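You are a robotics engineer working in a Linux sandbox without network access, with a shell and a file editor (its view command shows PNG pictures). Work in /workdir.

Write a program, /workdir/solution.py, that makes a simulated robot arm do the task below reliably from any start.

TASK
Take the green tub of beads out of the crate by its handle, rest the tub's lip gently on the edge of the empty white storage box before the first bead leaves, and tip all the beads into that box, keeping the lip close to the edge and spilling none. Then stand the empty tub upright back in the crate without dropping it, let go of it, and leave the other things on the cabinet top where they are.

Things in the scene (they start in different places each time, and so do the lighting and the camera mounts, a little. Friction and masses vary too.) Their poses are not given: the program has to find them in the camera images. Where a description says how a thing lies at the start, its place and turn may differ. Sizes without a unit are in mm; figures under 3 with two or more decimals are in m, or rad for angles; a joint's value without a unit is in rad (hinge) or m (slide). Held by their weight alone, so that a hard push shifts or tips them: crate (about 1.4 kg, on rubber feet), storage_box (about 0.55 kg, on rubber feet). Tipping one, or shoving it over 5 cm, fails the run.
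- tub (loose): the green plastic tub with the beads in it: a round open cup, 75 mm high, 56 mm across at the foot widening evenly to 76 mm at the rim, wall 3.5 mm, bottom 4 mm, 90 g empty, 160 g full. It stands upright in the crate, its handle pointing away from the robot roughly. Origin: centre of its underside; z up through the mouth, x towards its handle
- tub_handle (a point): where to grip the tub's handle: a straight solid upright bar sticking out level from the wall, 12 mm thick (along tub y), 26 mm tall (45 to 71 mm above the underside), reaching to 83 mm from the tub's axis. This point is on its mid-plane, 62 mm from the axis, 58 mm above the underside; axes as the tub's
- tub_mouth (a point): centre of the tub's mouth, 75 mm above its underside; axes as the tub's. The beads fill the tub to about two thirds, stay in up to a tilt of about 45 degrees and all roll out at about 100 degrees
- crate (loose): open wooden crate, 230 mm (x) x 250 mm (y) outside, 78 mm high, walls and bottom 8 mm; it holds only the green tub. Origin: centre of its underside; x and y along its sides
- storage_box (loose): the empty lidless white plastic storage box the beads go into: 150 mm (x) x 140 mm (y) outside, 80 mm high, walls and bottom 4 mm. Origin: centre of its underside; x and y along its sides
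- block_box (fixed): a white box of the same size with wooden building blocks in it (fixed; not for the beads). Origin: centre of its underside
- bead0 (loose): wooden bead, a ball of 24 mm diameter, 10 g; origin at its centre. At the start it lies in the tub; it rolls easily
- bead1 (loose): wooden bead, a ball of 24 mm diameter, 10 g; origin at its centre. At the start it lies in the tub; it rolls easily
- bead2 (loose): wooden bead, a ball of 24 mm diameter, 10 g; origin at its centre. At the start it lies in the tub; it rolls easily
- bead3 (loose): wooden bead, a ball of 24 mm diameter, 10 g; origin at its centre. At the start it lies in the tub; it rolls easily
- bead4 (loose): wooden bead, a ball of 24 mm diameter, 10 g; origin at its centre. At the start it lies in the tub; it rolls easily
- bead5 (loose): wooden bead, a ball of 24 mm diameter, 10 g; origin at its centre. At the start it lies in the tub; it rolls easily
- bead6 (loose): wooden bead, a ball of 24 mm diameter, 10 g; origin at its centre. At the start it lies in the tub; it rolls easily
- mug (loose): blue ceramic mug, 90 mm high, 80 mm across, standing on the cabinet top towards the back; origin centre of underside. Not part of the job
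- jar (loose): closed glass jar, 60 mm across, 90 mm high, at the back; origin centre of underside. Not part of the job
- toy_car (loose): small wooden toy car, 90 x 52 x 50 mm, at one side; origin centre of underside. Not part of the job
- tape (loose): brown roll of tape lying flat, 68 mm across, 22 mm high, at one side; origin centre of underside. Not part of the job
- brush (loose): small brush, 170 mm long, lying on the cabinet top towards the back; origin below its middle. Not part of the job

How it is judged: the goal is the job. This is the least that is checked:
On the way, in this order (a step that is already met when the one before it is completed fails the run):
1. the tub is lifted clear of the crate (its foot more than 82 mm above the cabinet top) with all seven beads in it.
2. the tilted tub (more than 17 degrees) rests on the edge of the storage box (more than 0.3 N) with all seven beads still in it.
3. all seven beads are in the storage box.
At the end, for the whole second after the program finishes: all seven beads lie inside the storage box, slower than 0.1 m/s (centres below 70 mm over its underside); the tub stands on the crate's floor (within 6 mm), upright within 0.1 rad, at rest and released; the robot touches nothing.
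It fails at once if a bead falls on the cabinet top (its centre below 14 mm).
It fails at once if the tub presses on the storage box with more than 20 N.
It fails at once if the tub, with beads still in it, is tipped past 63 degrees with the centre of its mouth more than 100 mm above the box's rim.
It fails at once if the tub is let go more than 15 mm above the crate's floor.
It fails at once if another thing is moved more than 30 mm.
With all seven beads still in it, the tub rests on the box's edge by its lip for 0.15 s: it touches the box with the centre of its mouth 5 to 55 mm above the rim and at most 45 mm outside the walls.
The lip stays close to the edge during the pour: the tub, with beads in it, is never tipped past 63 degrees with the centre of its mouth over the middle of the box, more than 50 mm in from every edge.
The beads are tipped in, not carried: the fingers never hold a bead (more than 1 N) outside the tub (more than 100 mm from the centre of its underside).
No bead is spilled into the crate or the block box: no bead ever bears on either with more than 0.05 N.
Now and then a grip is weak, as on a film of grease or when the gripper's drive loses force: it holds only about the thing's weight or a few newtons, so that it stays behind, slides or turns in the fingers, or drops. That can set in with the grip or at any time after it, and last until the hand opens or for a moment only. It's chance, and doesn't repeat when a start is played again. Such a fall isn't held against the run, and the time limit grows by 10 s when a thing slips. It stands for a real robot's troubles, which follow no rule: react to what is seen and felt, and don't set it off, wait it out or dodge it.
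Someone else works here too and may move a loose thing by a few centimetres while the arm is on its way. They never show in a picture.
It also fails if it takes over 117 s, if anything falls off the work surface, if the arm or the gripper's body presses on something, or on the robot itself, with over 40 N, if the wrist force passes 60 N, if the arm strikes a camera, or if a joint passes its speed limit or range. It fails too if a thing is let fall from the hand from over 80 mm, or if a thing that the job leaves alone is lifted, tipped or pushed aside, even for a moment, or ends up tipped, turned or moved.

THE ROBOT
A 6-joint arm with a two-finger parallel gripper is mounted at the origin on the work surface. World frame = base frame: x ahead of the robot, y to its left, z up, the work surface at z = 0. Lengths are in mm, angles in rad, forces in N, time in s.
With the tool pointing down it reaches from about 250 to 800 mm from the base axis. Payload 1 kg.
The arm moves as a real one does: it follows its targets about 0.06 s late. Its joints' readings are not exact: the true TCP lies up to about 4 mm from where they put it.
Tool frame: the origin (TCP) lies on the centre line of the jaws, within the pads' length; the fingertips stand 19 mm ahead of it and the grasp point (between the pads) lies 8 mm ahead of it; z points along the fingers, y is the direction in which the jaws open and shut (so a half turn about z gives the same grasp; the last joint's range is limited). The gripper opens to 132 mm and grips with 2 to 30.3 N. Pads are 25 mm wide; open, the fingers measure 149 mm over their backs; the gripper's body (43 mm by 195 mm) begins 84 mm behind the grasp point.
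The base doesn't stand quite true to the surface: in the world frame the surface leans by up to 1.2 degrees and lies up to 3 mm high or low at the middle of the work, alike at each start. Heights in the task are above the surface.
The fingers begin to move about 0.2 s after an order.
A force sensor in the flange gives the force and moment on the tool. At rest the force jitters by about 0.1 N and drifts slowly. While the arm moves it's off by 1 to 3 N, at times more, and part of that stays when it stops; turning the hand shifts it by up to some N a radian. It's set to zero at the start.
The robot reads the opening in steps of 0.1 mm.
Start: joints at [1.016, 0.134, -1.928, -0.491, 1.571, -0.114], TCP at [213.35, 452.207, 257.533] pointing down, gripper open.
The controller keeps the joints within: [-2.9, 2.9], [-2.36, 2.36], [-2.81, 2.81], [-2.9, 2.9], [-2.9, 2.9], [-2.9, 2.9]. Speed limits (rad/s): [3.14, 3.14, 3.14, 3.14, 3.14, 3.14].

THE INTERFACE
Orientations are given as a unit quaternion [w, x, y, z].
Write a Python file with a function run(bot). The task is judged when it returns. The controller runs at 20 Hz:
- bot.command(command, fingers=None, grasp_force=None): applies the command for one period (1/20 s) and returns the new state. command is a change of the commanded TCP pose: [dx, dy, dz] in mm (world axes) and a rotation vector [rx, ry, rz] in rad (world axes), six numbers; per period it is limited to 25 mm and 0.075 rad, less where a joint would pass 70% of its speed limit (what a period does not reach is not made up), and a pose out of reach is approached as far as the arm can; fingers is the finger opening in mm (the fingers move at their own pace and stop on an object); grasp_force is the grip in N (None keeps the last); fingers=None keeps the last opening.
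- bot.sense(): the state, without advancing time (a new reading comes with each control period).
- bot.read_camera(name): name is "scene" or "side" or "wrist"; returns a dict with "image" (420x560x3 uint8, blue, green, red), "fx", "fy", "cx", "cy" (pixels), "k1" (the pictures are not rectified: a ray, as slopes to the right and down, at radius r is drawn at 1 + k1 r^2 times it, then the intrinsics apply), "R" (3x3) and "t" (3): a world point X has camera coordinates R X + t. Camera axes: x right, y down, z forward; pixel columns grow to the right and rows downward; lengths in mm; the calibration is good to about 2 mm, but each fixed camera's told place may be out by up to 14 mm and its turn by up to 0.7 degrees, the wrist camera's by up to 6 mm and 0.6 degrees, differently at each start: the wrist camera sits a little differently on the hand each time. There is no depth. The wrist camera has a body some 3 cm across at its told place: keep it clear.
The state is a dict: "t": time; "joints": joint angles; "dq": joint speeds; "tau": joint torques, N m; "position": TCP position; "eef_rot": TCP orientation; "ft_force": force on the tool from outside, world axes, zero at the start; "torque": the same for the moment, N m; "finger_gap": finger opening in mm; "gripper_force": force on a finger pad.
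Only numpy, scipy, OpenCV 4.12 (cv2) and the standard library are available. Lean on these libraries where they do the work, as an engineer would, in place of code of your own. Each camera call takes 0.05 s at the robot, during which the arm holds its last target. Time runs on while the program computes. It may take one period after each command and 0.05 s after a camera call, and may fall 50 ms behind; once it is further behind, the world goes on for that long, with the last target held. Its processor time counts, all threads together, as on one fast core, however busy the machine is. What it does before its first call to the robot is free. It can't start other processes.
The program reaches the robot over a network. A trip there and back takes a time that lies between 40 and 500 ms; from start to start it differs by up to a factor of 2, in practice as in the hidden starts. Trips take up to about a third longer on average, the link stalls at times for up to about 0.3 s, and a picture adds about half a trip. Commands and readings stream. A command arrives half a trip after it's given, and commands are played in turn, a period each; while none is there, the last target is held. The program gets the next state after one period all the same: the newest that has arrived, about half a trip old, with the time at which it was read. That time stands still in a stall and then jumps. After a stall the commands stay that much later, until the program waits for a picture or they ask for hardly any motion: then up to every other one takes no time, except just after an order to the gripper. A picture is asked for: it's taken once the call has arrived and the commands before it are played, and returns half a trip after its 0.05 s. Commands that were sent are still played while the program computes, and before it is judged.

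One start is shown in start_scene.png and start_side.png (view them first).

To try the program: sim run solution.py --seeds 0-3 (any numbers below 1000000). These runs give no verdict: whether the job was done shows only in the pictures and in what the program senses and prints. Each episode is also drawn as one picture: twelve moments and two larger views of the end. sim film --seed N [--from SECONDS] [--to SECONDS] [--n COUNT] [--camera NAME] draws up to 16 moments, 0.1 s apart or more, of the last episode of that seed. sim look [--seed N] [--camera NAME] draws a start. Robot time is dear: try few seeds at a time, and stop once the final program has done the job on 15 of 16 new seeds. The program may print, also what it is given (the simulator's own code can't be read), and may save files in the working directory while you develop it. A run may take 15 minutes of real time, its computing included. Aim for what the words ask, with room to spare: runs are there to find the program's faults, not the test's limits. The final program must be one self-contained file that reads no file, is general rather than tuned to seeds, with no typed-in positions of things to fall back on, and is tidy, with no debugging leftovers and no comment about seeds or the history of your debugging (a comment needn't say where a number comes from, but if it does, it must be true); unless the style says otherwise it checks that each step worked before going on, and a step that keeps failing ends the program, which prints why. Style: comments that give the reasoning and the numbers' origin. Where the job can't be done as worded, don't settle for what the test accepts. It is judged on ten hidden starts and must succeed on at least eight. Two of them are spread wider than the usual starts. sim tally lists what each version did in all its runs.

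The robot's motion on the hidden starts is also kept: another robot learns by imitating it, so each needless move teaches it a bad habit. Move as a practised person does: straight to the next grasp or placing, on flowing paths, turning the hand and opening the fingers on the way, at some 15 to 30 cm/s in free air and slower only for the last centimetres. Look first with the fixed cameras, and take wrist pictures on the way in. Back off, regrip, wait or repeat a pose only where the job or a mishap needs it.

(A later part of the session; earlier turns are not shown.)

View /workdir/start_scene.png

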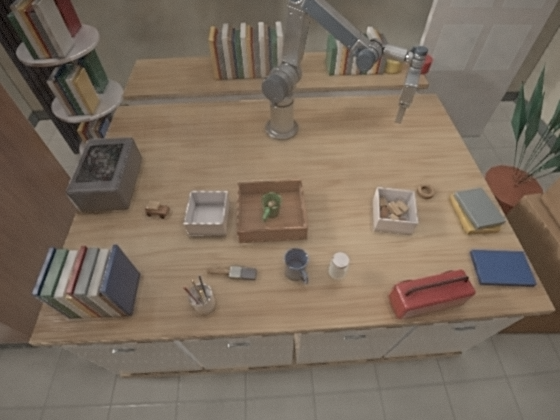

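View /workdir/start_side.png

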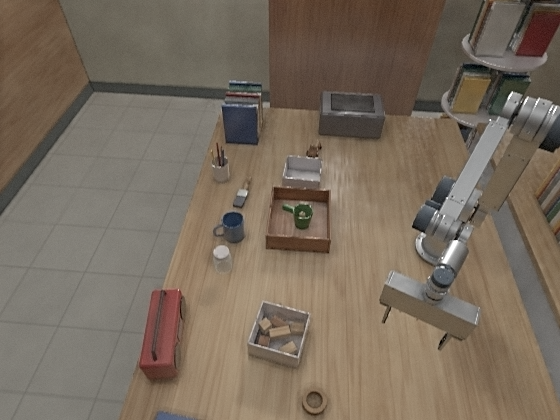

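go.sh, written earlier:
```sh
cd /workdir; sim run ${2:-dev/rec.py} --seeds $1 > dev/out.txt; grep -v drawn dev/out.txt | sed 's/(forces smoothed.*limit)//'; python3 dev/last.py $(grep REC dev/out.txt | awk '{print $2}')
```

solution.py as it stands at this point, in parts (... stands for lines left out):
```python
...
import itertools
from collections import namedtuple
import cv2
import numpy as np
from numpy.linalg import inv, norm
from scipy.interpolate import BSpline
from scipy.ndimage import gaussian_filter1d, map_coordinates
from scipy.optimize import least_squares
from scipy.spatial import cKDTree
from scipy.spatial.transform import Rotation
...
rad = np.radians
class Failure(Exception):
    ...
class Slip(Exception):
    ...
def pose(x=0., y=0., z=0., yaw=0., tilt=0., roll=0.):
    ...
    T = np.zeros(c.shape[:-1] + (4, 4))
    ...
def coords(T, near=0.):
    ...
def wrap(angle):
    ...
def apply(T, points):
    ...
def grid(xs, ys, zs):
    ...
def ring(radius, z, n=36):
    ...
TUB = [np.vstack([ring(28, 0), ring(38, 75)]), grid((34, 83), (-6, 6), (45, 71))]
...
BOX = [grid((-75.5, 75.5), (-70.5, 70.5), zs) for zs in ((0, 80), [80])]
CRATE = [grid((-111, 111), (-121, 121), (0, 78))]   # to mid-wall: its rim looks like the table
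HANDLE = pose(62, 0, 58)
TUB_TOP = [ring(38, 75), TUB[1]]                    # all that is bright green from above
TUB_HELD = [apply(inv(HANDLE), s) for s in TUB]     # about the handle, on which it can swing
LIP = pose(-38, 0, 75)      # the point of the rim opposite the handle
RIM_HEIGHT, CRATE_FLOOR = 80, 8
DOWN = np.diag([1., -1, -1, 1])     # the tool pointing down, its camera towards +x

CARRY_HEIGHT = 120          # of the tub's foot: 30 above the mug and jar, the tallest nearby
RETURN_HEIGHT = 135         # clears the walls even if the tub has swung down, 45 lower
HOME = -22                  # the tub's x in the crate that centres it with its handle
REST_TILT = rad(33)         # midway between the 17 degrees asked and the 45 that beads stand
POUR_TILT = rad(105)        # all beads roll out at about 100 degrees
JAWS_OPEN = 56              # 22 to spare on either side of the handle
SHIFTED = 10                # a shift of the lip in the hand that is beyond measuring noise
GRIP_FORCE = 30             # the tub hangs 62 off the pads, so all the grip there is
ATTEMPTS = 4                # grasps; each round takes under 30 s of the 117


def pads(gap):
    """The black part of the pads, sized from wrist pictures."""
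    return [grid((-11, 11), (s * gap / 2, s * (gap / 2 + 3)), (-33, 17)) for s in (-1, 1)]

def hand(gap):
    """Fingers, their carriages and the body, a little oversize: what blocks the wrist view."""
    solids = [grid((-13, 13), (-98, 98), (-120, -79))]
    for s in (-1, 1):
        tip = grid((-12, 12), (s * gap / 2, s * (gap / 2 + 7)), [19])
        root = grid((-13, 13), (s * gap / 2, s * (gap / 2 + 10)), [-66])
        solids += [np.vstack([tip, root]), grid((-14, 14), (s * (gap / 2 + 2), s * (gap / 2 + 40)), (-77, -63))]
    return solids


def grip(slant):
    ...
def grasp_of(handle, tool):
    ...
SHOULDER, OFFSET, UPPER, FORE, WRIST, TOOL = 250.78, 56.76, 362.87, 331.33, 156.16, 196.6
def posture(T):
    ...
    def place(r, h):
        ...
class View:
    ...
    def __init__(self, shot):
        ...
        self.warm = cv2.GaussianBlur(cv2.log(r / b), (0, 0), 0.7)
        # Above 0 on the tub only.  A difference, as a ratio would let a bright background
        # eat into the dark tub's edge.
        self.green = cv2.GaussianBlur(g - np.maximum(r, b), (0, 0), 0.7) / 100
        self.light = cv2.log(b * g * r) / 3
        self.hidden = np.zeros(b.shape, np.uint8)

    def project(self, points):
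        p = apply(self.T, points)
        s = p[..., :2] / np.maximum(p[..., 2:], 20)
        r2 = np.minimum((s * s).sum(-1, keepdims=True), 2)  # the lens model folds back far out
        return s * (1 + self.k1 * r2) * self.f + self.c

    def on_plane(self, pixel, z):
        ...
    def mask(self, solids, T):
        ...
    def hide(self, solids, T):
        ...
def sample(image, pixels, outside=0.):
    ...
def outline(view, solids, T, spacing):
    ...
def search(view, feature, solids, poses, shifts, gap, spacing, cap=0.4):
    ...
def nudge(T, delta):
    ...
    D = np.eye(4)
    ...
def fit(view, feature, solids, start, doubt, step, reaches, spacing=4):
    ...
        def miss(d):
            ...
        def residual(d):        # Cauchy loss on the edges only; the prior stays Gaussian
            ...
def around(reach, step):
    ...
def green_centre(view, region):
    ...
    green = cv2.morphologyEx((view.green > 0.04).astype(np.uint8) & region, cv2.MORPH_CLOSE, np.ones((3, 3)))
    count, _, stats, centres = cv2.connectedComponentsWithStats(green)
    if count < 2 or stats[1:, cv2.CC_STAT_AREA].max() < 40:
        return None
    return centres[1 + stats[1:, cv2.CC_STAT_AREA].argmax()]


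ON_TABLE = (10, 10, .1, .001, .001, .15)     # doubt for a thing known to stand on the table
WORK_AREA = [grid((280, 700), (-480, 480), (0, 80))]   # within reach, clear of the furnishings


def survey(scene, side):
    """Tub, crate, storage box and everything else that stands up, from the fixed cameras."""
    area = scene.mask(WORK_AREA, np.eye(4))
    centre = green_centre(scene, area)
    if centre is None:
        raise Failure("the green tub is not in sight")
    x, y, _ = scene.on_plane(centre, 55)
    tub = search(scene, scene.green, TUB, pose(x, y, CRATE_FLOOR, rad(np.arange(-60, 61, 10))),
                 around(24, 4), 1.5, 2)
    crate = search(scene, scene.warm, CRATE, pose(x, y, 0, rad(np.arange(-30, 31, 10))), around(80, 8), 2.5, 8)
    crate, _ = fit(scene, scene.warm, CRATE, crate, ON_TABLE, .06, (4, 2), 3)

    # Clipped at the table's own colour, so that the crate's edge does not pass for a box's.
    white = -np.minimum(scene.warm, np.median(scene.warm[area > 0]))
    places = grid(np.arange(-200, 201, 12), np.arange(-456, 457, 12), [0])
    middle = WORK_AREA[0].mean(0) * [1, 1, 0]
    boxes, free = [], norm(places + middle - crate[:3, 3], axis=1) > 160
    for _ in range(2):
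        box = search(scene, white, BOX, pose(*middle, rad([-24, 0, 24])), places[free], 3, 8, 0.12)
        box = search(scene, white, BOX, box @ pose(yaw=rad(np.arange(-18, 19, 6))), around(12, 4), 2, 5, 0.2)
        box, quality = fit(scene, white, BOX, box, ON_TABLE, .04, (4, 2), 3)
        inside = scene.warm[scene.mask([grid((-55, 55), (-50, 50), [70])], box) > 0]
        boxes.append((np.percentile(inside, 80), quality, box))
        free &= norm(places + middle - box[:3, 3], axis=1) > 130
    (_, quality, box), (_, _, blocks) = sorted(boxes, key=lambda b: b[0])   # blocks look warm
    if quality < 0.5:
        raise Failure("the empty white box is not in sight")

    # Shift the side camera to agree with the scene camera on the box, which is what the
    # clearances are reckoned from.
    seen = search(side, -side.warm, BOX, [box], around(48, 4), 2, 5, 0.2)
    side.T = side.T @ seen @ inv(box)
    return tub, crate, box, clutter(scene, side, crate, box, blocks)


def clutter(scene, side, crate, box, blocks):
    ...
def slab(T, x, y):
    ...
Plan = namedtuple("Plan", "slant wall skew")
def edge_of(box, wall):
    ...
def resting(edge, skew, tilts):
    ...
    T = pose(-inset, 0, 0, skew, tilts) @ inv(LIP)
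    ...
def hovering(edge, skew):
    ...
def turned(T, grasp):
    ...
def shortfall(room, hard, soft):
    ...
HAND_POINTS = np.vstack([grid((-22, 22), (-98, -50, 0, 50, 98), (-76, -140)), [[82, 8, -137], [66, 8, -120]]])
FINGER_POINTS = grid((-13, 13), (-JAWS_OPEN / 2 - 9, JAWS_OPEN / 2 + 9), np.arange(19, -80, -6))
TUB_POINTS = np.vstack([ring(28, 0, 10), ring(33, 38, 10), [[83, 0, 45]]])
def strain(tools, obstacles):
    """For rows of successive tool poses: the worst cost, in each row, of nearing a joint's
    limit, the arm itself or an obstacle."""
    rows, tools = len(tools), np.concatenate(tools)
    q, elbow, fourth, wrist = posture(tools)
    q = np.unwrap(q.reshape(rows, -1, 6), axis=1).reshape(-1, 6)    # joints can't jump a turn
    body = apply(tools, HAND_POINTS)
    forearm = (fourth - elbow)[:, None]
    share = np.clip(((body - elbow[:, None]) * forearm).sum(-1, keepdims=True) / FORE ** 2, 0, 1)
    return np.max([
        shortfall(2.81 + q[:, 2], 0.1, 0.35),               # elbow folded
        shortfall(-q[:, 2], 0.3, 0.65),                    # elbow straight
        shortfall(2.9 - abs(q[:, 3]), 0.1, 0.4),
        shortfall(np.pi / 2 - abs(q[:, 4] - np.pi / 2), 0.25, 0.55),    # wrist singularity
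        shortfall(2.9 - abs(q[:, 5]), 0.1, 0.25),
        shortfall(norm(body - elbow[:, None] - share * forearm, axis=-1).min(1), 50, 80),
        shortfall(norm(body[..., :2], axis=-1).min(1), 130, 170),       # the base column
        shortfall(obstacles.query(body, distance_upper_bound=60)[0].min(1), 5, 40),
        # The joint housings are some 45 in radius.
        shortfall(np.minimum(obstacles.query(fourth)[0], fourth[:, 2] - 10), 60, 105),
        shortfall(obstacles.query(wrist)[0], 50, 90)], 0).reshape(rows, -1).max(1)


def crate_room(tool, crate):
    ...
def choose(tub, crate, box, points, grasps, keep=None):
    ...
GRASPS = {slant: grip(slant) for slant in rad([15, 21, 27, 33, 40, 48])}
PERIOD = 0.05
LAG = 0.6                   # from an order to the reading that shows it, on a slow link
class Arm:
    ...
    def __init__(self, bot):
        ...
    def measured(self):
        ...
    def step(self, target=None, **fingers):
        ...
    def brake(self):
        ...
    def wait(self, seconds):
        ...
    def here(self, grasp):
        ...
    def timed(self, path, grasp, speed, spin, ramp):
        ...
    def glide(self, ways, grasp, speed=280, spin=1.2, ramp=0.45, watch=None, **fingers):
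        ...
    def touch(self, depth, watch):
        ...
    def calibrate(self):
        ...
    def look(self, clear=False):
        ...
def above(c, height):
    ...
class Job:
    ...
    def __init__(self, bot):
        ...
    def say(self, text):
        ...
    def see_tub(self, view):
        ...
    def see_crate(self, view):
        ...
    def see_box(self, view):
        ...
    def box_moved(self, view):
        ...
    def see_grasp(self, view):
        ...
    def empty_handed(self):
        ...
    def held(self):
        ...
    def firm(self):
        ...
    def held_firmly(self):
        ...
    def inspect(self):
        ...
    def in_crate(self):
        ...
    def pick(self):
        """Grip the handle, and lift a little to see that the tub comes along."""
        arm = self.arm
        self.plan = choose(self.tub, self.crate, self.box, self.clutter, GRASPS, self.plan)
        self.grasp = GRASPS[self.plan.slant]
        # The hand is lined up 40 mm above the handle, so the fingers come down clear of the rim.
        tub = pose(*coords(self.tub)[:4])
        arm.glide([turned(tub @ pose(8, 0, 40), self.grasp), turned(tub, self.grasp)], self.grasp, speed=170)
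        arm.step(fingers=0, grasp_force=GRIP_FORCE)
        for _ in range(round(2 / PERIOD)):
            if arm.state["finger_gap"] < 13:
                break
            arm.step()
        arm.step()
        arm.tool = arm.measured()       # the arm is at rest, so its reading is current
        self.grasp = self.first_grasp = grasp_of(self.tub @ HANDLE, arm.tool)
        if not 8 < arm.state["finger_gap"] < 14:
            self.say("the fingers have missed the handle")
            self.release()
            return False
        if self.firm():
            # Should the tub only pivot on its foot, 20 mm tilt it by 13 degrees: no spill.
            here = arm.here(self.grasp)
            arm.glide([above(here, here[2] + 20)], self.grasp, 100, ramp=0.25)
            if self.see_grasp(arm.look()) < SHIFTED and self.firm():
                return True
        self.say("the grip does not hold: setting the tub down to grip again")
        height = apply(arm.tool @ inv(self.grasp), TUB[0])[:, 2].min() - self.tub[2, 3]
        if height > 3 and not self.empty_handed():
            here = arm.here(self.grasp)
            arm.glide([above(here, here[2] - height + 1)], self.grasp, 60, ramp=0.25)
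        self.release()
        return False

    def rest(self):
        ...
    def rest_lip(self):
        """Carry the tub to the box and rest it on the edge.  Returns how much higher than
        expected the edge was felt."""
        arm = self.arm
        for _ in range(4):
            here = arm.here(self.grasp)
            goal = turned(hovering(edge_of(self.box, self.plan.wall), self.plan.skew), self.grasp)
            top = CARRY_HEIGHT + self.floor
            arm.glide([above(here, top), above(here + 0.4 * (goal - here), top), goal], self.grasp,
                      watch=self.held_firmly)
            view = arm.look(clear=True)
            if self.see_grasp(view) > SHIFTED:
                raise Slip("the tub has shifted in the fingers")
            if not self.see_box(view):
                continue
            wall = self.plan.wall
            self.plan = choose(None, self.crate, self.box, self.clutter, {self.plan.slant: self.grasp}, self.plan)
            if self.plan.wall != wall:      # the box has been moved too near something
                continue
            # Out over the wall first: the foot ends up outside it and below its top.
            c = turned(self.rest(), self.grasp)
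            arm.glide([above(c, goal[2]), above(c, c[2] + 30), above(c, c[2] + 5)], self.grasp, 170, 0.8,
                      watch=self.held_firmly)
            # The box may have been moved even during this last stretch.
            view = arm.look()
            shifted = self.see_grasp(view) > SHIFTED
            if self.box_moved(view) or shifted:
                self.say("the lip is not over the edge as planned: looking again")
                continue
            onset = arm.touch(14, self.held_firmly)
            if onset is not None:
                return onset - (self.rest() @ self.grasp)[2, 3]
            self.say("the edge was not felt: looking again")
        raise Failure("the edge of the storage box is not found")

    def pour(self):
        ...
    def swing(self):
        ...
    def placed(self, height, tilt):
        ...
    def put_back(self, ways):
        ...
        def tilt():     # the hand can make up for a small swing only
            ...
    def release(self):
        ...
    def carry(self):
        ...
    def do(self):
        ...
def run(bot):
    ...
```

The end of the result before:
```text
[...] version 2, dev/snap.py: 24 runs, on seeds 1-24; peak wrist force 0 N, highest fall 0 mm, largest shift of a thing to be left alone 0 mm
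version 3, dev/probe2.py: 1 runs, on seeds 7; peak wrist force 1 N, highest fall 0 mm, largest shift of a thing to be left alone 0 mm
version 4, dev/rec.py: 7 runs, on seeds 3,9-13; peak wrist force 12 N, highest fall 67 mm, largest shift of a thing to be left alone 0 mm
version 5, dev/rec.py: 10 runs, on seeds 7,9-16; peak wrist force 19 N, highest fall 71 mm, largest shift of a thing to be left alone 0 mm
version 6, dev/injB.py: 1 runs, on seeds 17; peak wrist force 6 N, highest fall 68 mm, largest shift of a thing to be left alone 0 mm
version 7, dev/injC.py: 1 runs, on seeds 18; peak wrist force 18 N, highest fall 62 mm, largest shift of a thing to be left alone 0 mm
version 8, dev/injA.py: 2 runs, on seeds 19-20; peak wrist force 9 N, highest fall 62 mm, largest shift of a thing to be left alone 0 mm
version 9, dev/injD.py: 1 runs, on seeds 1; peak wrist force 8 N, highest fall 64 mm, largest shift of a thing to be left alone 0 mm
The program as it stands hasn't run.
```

```bash
cd /workdir && python3 - <<'E'
s=open('solution.py').read()
for a,b in [
("shortfall(-q[:, 2], 0.3, 0.65),                    # elbow","shortfall(-q[:, 2], 0.3, 0.65),                     # elbow"),
("ON_TABLE = (10, 10, .1, .001, .001, .15)     # doubt","ON_TABLE = (10, 10, .1, .001, .001, .15)               # doubt"),
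("# midway between the 17 degrees asked and the 45 that beads stand","# well between the 17 degrees asked and the 45 that beads stand"),
("# grasps; each round takes under 30 s of the 117","# grasps; a full round takes about 25 s of the 117"),
("Fingers, their carriages and the body, a little oversize: what blocks the wrist view.","Fingers, their carriages and the body, roughly sized: what blocks the wrist view."),
]:
    assert a in s,a
    s=s.replace(a,b)
open('solution.py','w').write(s)
E
sim run solution.py --seeds 100-103
```

```text
seed 100: ran (29.29 s, 0.33 s of it while the program computed)
  peaks (forces smoothed over 0.04 s; joint_speed as a share of its limit): {'wrist_N': 5.57, 'joint_speed': 0.54}
  printed:
     15.5 s  the lip rests on the edge, +0.7 mm from where it was seen
     27.9 s  done: the tub stands empty in the crate
seed 101: ran (28.38 s, 0.29 s of it while the program computed)
  peaks (forces smoothed over 0.04 s; joint_speed as a share of its limit): {'wrist_N': 5.32, 'joint_speed': 0.54}
  printed:
     15.1 s  the lip rests on the edge, -2.1 mm from where it was seen
     27.0 s  done: the tub stands empty in the crate
seed 102: ran (22.07 s, 0.68 s of it while the program computed)
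  peaks (forces smoothed over 0.04 s; joint_speed as a share of its limit): {'wrist_N': 3.3, 'joint_speed': 0.45}; upsets: ['storage_box was moved 26 mm at 8.2 s']
  printed:
     10.8 s  the lip is not over the edge as planned: looking again
     14.1 s  the lip is not over the edge as planned: looking again
     17.4 s  the lip is not over the edge as planned: looking again
     20.6 s  the lip is not over the edge as planned: looking again
    Stopped: the edge of the storage box is not found
seed 103: ran (34.29 s, 0.29 s of it while the program computed)
  peaks (forces smoothed over 0.04 s; joint_speed as a share of its limit): {'wrist_N': 7.33, 'joint_speed': 0.54}; upsets: ['storage_box was moved 18 mm at 12.1 s']
  printed:
     19.1 s  the lip rests on the edge, -1.3 mm from where it was seen
     32.8 s  done: the tub stands empty in the crate
seed 100 drawn, picture: /workdir/pics/film_52_100.png
seed 101 drawn, picture: /workdir/pics/film_52_101.png
seed 102 drawn, picture: /workdir/pics/film_52_102.png
seed 103 drawn, picture: /workdir/pics/film_52_103.png
4 run
```

```bash
cd /workdir && cat dev/rec.py dev/replay.py; bash dev/go.sh 102
```

View /workdir/pics/film_52_102.png

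```text
import sys,pickle,os,traceback,time
sys.path.insert(0,'/workdir')
import numpy as np
import solution as S
np.set_printoptions(suppress=True,linewidth=200)
class Rec:
    def __init__(s,b): s.b=b;s.ev=[]
    def sense(s): r=s.b.sense();s.ev.append(('sense',r));return r
    def command(s,c,**k): r=s.b.command(c,**k);s.ev.append(('cmd',r,list(c),k));return r
    def read_camera(s,n): r=s.b.read_camera(n);s.ev.append(('cam',r,n));return r
def run(bot):
    r=Rec(bot)
    j=None
    try:
        j=S.Job(r);j.do()
    except S.Failure as e: print('Stopped',e)
    except Exception: traceback.print_exc(file=sys.stdout)
    if j:
        a=j.arm;g=S.pose(-70,0,190)@S.DOWN;c=S.coords(j.box);c[3]=0;h=a.here(g)
        a.glide([S.above(h,max(h[2],10)),c],g,speed=400);r.read_camera('wrist')
    c=[e[1] for e in r.ev if e[0]=='cam' and e[2]=='scene'][0]
    k=int(abs(c['t'][0])*1000)%100000
    print('REC',k);pickle.dump(r.ev,open(f'/workdir/data/rec_{k}.pkl','wb'))
import sys,pickle;sys.path.insert(0,'.')
import solution as S
from solution import *
np.set_printoptions(precision=3,suppress=True,linewidth=200)
class End(Exception):pass
class Fake:
    def __init__(s,ev): s.ev=ev;s.i=0;s.st=ev[0][1]
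    def sense(s):
        if s.i<len(s.ev) and s.ev[s.i][0]=='sense': s.st=s.ev[s.i][1];s.i+=1
        return s.st
    def command(s,c,**k):
        while s.i<len(s.ev) and s.ev[s.i][0]=='sense': s.i+=1
        if s.i>=len(s.ev): raise End
        if s.ev[s.i][0]=='cmd': s.st=s.ev[s.i][1];s.i+=1
        return s.st
    def read_camera(s,n):
        while s.i<len(s.ev) and s.ev[s.i][0]!='cam': s.i+=1
        if s.i>=len(s.ev): raise End
        s.i+=1;return s.ev[s.i-1][1]
K=1.5;views=[];oi=View.__init__;of=S.fit
def init(self,shot): oi(self,shot);self.im=cv2.resize(shot['image'],None,fx=K,fy=K);views.append(self)
View.__init__=init
def f2(view,feature,solids,*a,**k):
    r=of(view,feature,solids,*a,**k);p,n=outline(view,solids,r[0],6)
    for q in view.project(apply(r[0],p)): cv2.circle(view.im,tuple(np.round((q+.5)*K-.5).astype(int)),1,(0,0,255),-1)
    return r
S.fit=f2
if __name__=='__main__':
  ims=[]
  for k in sys.argv[1:]:
    views.clear();ev=pickle.load(open(f'data/rec_{k}.pkl','rb'))
    try: S.run(Fake(ev))
    except End: pass
    for v in views[3:]:
        c,_=cv2.findContours(cv2.resize(v.hidden,None,fx=K,fy=K),cv2.RETR_LIST,cv2.CHAIN_APPROX_NONE);cv2.drawContours(v.im,c,-1,(255,255,0),1);ims.append(v.im)
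  while len(ims)%2: ims.append(ims[0]*0)
  cv2.imwrite('pics/m.png',np.vstack([np.hstack(ims[i:i+2]) for i in range(0,len(ims),2)]))
seed 102: ran (23.46 s, 0.65 s of it while the program computed)
  peaks : {'wrist_N': 5.39, 'joint_speed': 0.45}; upsets: ['storage_box was moved 26 mm at 8.2 s']
  printed:
     10.7 s  the lip is not over the edge as planned: looking again
     14.0 s  the lip is not over the edge as planned: looking again
     17.3 s  the lip is not over the edge as planned: looking again
     20.6 s  the lip is not over the edge as planned: looking again
    Stopped the edge of the storage box is not found
    REC 46379
1 run
```

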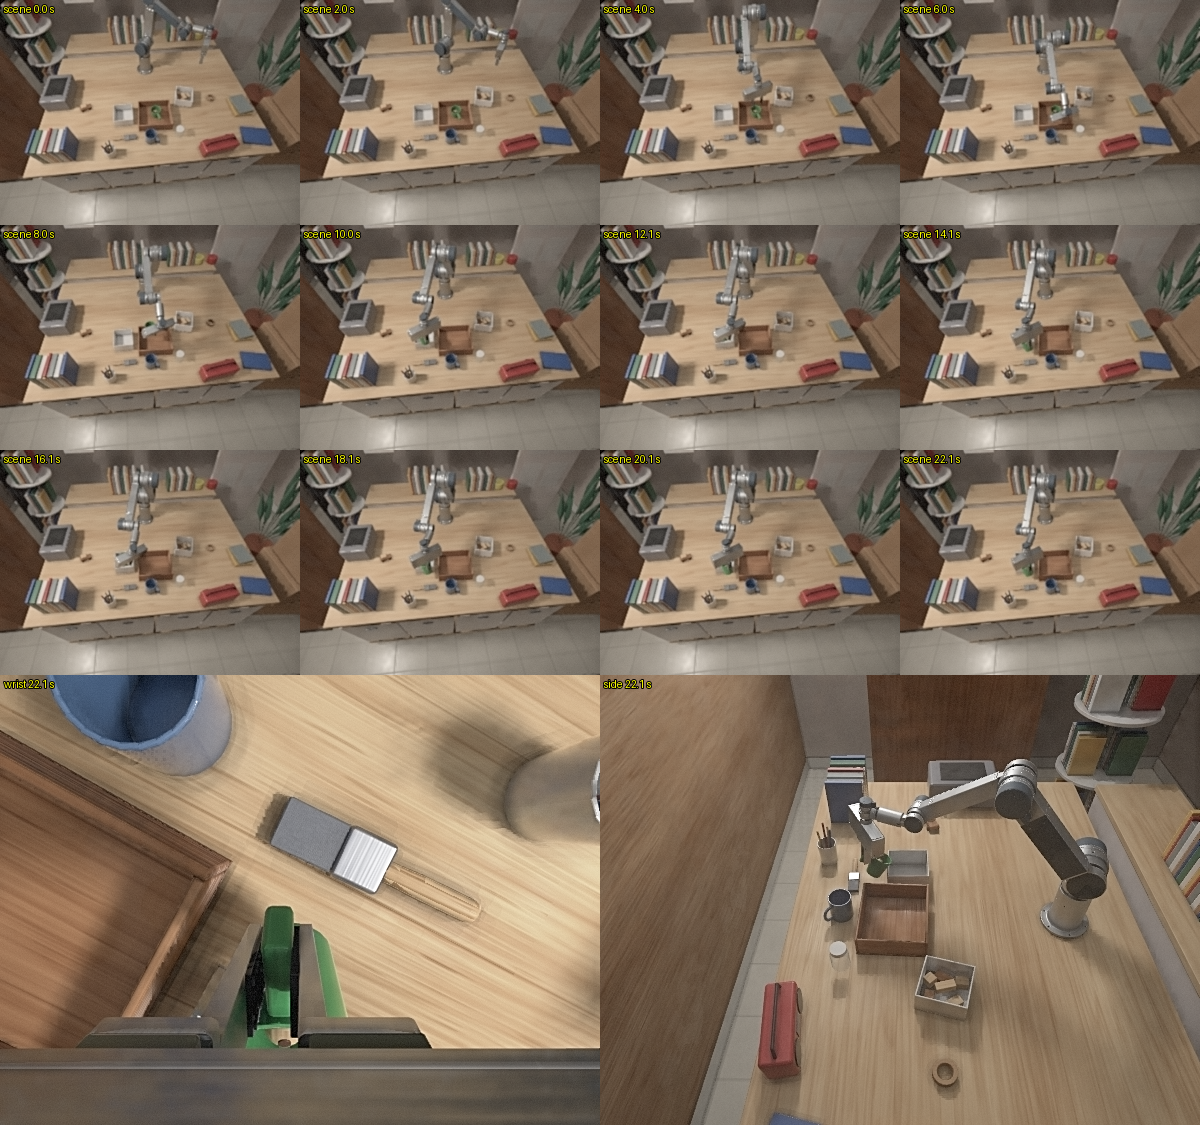

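```bash
cd /workdir && cat > dev/bm.py <<'E'
import sys,pickle,glob;sys.path.insert(0,'.');sys.path.insert(0,'dev')
import replay as R, solution as S
from solution import *
def bm(self,view):
    p,n=outline(view,BOX[:1],self.box,2); px=view.project(apply(self.box,p)); vis0=(sample(view.hidden,px,1)==0).sum()
    box = search(view, -view.warm, BOX[:1], [self.box], around(40, 2), 4, 4, 0.1)
    box, quality = S.fit(view, -view.warm, BOX[:1], box, ON_TABLE, .03, (5, 3), 2)
    p,n=outline(view,BOX[:1],box,2); px=view.project(apply(box,p)); v=(sample(view.hidden,px,1)==0)
    m=(view.mask(BOX[:1],box)>0)&(view.hidden==0)
    m0=(view.mask(BOX[:1],self.box)>0)&(view.hidden==0)
    print('  BM',self.plan.wall,np.degrees([self.plan.slant,self.plan.skew]),'q %.2f'%quality,'vis',vis0,v.sum(),'shift',(box-self.box)[:2,3],'area',m0.sum(),m.sum(),'warm in %.2f %.2f'%(np.median(view.warm[m0]) if m0.any() else np.nan,np.median(view.warm[m]) if m.any() else np.nan),'table %.2f'%np.median(view.warm[view.hidden==0]))
    return old(self,view)
old=Job.box_moved;Job.box_moved=bm
ob=Job.see_box
def sb(self,view):
    r=ob(self,view);print('  box',r,coords(self.box));return r
Job.see_box=sb
for k in sys.argv[1:]:
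    print(k);ev=pickle.load(open(f'data/rec_{k}.pkl','rb'))
    try: S.run(R.Fake(ev))
    except Exception as e: print(type(e))
E
python3 dev/bm.py 46379; python3 dev/replay.py 46379 >/dev/null; python3 -c "
import cv2
m=cv2.imread('pics/m.png');cv2.imwrite('pics/m.png',m[630:1890])"; ls -lt data/rec_* | head -30
```

View /workdir/pics/m.png

```text
46379
  box True [ 537.499 -206.887    2.492    0.013    0.01    -0.023]
  BM 0 [27. 26.] q 0.60 vis 31 111 shift [40.004 19.088] area 482 5991 warm in 0.30 0.41 table 0.37
 10.7 s  the lip is not over the edge as planned: looking again
  box True [ 536.378 -209.045    1.766    0.024    0.004   -0.044]
  BM 0 [27. 26.] q 0.58 vis 29 111 shift [40.872 21.772] area 305 6105 warm in 0.31 0.42 table 0.37
 14.0 s  the lip is not over the edge as planned: looking again
  box True [ 537.177 -207.496    2.265    0.014    0.009   -0.026]
  BM 0 [27. 26.] q 0.52 vis 29 109 shift [40.302 20.05 ] area 305 5781 warm in 0.30 0.42 table 0.37
 17.3 s  the lip is not over the edge as planned: looking again
  box True [ 536.807 -208.461    2.092    0.024    0.007   -0.038]
  BM 0 [27. 26.] q 0.56 vis 30 111 shift [40.621 20.966] area 305 5977 warm in 0.30 0.42 table 0.37
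 20.6 s  the lip is not over the edge as planned: looking again
Stopped: the edge of the storage box is not found
-rw-r--r-- 1 agent agent 10082139 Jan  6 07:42 data/rec_46379.pkl
-rw-r--r-- 1 agent agent 13262189 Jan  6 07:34 data/rec_48413.pkl
-rw-r--r-- 1 agent agent  7396102 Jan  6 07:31 data/rec_27286.pkl
-rw-r--r-- 1 agent agent 11846992 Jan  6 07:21 data/rec_52170.pkl
-rw-r--r-- 1 agent agent 11806463 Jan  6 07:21 data/rec_17856.pkl
-rw-r--r-- 1 agent agent 12621766 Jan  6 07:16 data/rec_15597.pkl
-rw-r--r-- 1 agent agent  7396798 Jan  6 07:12 data/rec_34849.pkl
-rw-r--r-- 1 agent agent  7395475 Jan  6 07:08 data/rec_36828.pkl
-rw-r--r-- 1 agent agent  8812075 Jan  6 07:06 data/rec_47028.pkl
-rw-r--r-- 1 agent agent  7391671 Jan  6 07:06 data/rec_23128.pkl
-rw-r--r-- 1 agent agent  7385340 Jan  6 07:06 data/rec_25627.pkl
-rw-r--r-- 1 agent agent  7374553 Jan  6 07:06 data/rec_25849.pkl
-rw-r--r-- 1 agent agent 11930627 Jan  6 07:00 data/rec_11085.pkl
-rw-r--r-- 1 agent agent  7488666 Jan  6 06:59 data/rec_31055.pkl
-rw-r--r-- 1 agent agent  6664334 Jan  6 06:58 data/rec_40609.pkl
-rw-r--r-- 1 agent agent  5936902 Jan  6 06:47 data/rec_1875.pkl
```

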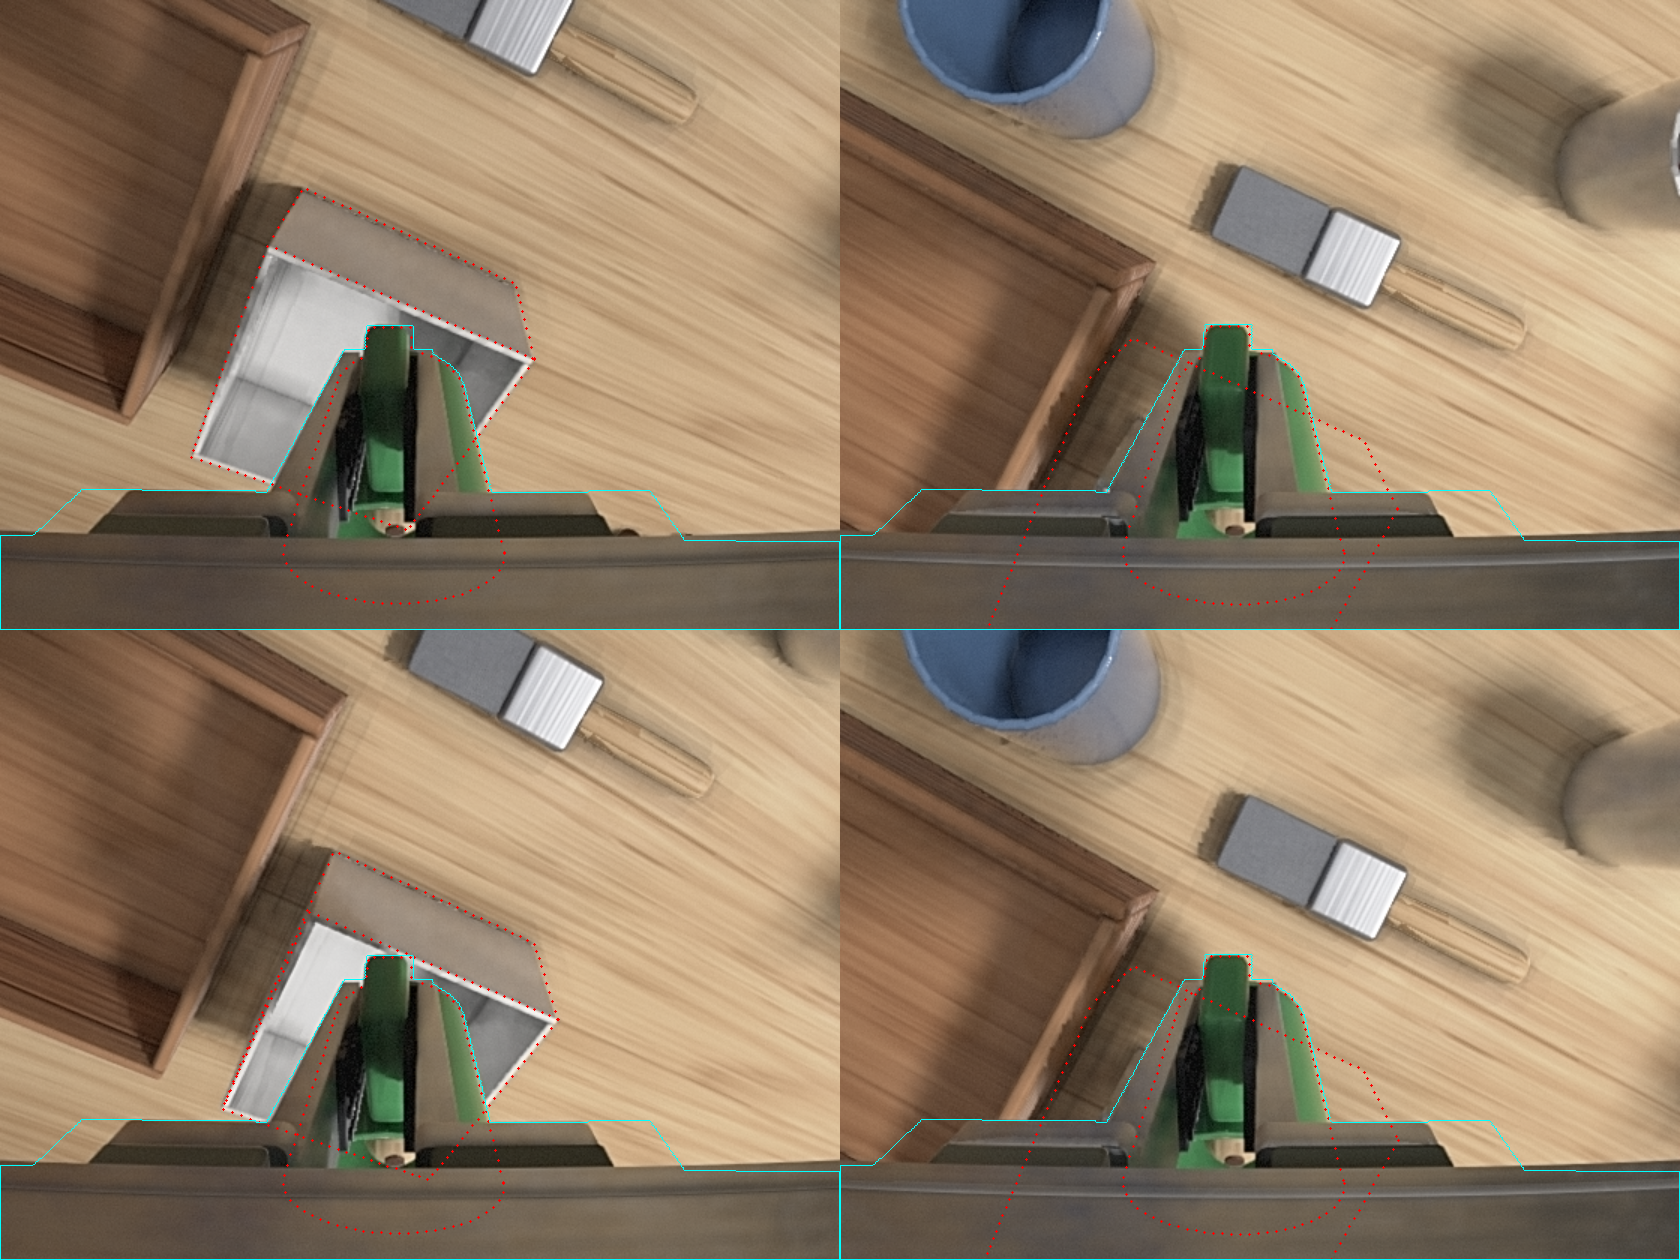

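```bash
cd /workdir && python3 dev/bm.py $(ls -t data/rec_* | head -16 | sed 's/.*_//;s/.pkl//') 2>&1 | grep -E "^[0-9]|BM"; cat dev/injC.py
```

```text
46379
  BM 0 [27. 26.] q 0.60 vis 31 111 shift [40.004 19.088] area 482 5991 warm in 0.30 0.41 table 0.37
  BM 0 [27. 26.] q 0.58 vis 29 111 shift [40.872 21.772] area 305 6105 warm in 0.31 0.42 table 0.37
  BM 0 [27. 26.] q 0.52 vis 29 109 shift [40.302 20.05 ] area 305 5781 warm in 0.30 0.42 table 0.37
  BM 0 [27. 26.] q 0.56 vis 30 111 shift [40.621 20.966] area 305 5977 warm in 0.30 0.42 table 0.37
48413
  BM 1 [ 33. -26.] q 0.88 vis 280 280 shift [-0.076  0.034] area 24359 24359 warm in 0.05 0.05 table 0.37
  BM 1 [ 33. -26.] q 0.89 vis 279 279 shift [-0.004  0.074] area 24307 24307 warm in 0.05 0.05 table 0.37
27286
  BM 1 [ 27. -13.] q 0.89 vis 46 54 shift [-4.359 -0.531] area 2253 1948 warm in 0.23 0.22 table 0.40
52170
  BM 0 [33. 13.] q 0.93 vis 75 76 shift [ 0.014 -0.628] area 2384 2366 warm in 0.21 0.21 table 0.37
17856
  BM 0 [27. 13.] q 0.89 vis 75 73 shift [-0.995  0.81 ] area 2118 2024 warm in 0.27 0.26 table 0.36
15597
34849
36828
47028
23128
25627
25849
11085
31055
  BM 3 [ 33. -13.] q 1.01 vis 287 285 shift [20.29   2.623] area 24710 24532 warm in 0.10 0.07 table 0.42
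40609
  BM 3 [ 33. -13.] q 1.00 vis 98 96 shift [-1.945  2.461] area 4912 4742 warm in 0.06 0.06 table 0.49
1875
  BM 0 [48.  0.] q 0.81 vis 155 154 shift [-2.599 -1.464] area 13519 13307 warm in 0.26 0.26 table 0.43
import sys,pickle,os,traceback,time
sys.path.insert(0,'/workdir')
import numpy as np
import solution as S
np.set_printoptions(suppress=True,linewidth=200)
class Rec:
    def __init__(s,b): s.b=b;s.ev=[]
    def sense(s): r=s.b.sense();s.ev.append(('sense',r));return r
    def command(s,c,**k): r=s.b.command(c,**k);s.ev.append(('cmd',r,list(c),k));return r
    def read_camera(s,n): r=s.b.read_camera(n);s.ev.append(('cam',r,n));return r

op=S.Job.pour
def pour(s):
    if not hasattr(s,'x'): s.x=1;S.POUR_TILT=np.radians(84)
    r=op(s);S.POUR_TILT=np.radians(107);return r
S.Job.pour=pour
ob=S.Job.see_box
def sb(s,v):
    r=ob(s,v)
    if not hasattr(s,'y'):
        s.y=1;e=S.edge_of(s.box,s.plan.wall);s.box=S.pose(*(-22*e[:3,0]))@s.box
    return r
S.Job.see_box=sb

def run(bot):
    r=Rec(bot)
    j=None
    try:
        j=S.Job(r);j.do()
    except S.Failure as e: print('Stopped',e)
    except Exception: traceback.print_exc(file=sys.stdout)
    if j:
        a=j.arm;g=S.pose(-70,0,190)@S.DOWN;c=S.coords(j.box);c[3]=0;h=a.here(g)
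        a.glide([S.above(h,max(h[2],10)),c],g,speed=400);r.read_camera('wrist')
    c=[e[1] for e in r.ev if e[0]=='cam' and e[2]=='scene'][0]
    k=int(abs(c['t'][0])*1000)%100000
    print('REC',k);pickle.dump(r.ev,open(f'/workdir/data/rec_{k}.pkl','wb'))
```

```bash
cd /workdir && python3 - <<'E'
s=open('solution.py').read()
def rep(a,b):
    global s
    assert s.count(a)==1,a
    s=s.replace(a,b)
rep('''        box = search(view, -view.warm, BOX[:1], [self.box], around(40, 2), 4, 4, 0.1)
        box, quality = fit(view, -view.warm, BOX[:1], box, ON_TABLE, .03, (5, 3), 2)
        moved = quality > 0.5 and norm((box - self.box)[:2, 3]) > 10
''','''        white = view.whiter_than(view.hidden == 0)
        box = search(view, white, BOX[:1], [self.box], around(40, 2), 4, 4, 0.1)
        box, quality = fit(view, white, BOX[:1], box, ON_TABLE, .03, (5, 3), 2)
        wall = white[view.mask(BOX[:1], box) > view.hidden]
        # Even in shadow the wall is some 0.1 whiter than the table.
        moved = quality > 0.65 and np.median(wall) > 0.05 and norm((box - self.box)[:2, 3]) > 10
''')
rep('''    def project(self, points):
''','''    def whiter_than(self, table):
        """How much whiter each pixel is than the region `table`.  Never below 0, so that the
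        brown crate's edge does not pass for a box's."""
        return np.maximum(np.median(self.warm[table]) - self.warm, 0)

    def project(self, points):
''')
rep('''    # Clipped at the table's own colour, so that the crate's edge does not pass for a box's.
    white = -np.minimum(scene.warm, np.median(scene.warm[area > 0]))
''','''    white = scene.whiter_than(area > 0)
''')
rep('''        arm = self.arm
        for _ in range(4):
            here = arm.here(self.grasp)
''','''        arm, last_seen = self.arm, None
        for _ in range(4):
            here = arm.here(self.grasp)
''')
rep('''                continue
            wall = self.plan.wall
''','''                continue
            # Two full views that agree outweigh the glimpse from the edge.
            settled = last_seen is not None and norm((self.box - last_seen)[:2, 3]) < 8
            last_seen, wall = self.box, self.plan.wall
''')
rep("if self.box_moved(view) or shifted:","if shifted or (not settled and self.box_moved(view)):")
open('solution.py','w').write(s)
s=open('dev/bm.py').read()
s=s.replace("    box = search(view, -view.warm,","    white=view.whiter_than(view.hidden==0)\n    box = search(view, white,").replace("S.fit(view, -view.warm","S.fit(view, white").replace("    return old(self,view)","    r=old(self,view);print('  BM ->',r);return r")
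open('dev/bm.py','w').write(s)
E
python3 dev/bm.py $(ls -t data/rec_* | head -16 | sed 's/.*_//;s/.pkl//') 2>&1 | grep -E "^[0-9]|BM|Error"
```

```text
46379
  BM 0 [27. 26.] q 1.03 vis 31 30 shift [-4.485  1.299] area 482 406 warm in 0.30 0.30 table 0.37
  BM -> False
48413
27286
  BM 1 [ 27. -13.] q 0.89 vis 46 54 shift [-4.399 -0.506] area 2253 1948 warm in 0.23 0.22 table 0.40
  BM -> False
52170
  BM 0 [33. 13.] q 0.88 vis 75 75 shift [-1.105  0.283] area 2384 2249 warm in 0.21 0.21 table 0.37
  BM -> False
17856
  BM 0 [27. 13.] q 0.79 vis 75 72 shift [-1.446  1.242] area 2118 1957 warm in 0.27 0.25 table 0.36
  BM -> False
15597
34849
36828
47028
23128
25627
25849
11085
31055
  BM 3 [ 33. -13.] q 1.01 vis 287 285 shift [20.291  2.623] area 24710 24532 warm in 0.10 0.07 table 0.42
  BM -> True
40609
  BM 3 [ 33. -13.] q 1.00 vis 98 96 shift [-1.933  2.449] area 4912 4742 warm in 0.06 0.06 table 0.49
  BM -> False
1875
  BM 0 [48.  0.] q 0.80 vis 155 154 shift [-2.4   -1.568] area 13519 13308 warm in 0.26 0.26 table 0.43
  BM -> False
```

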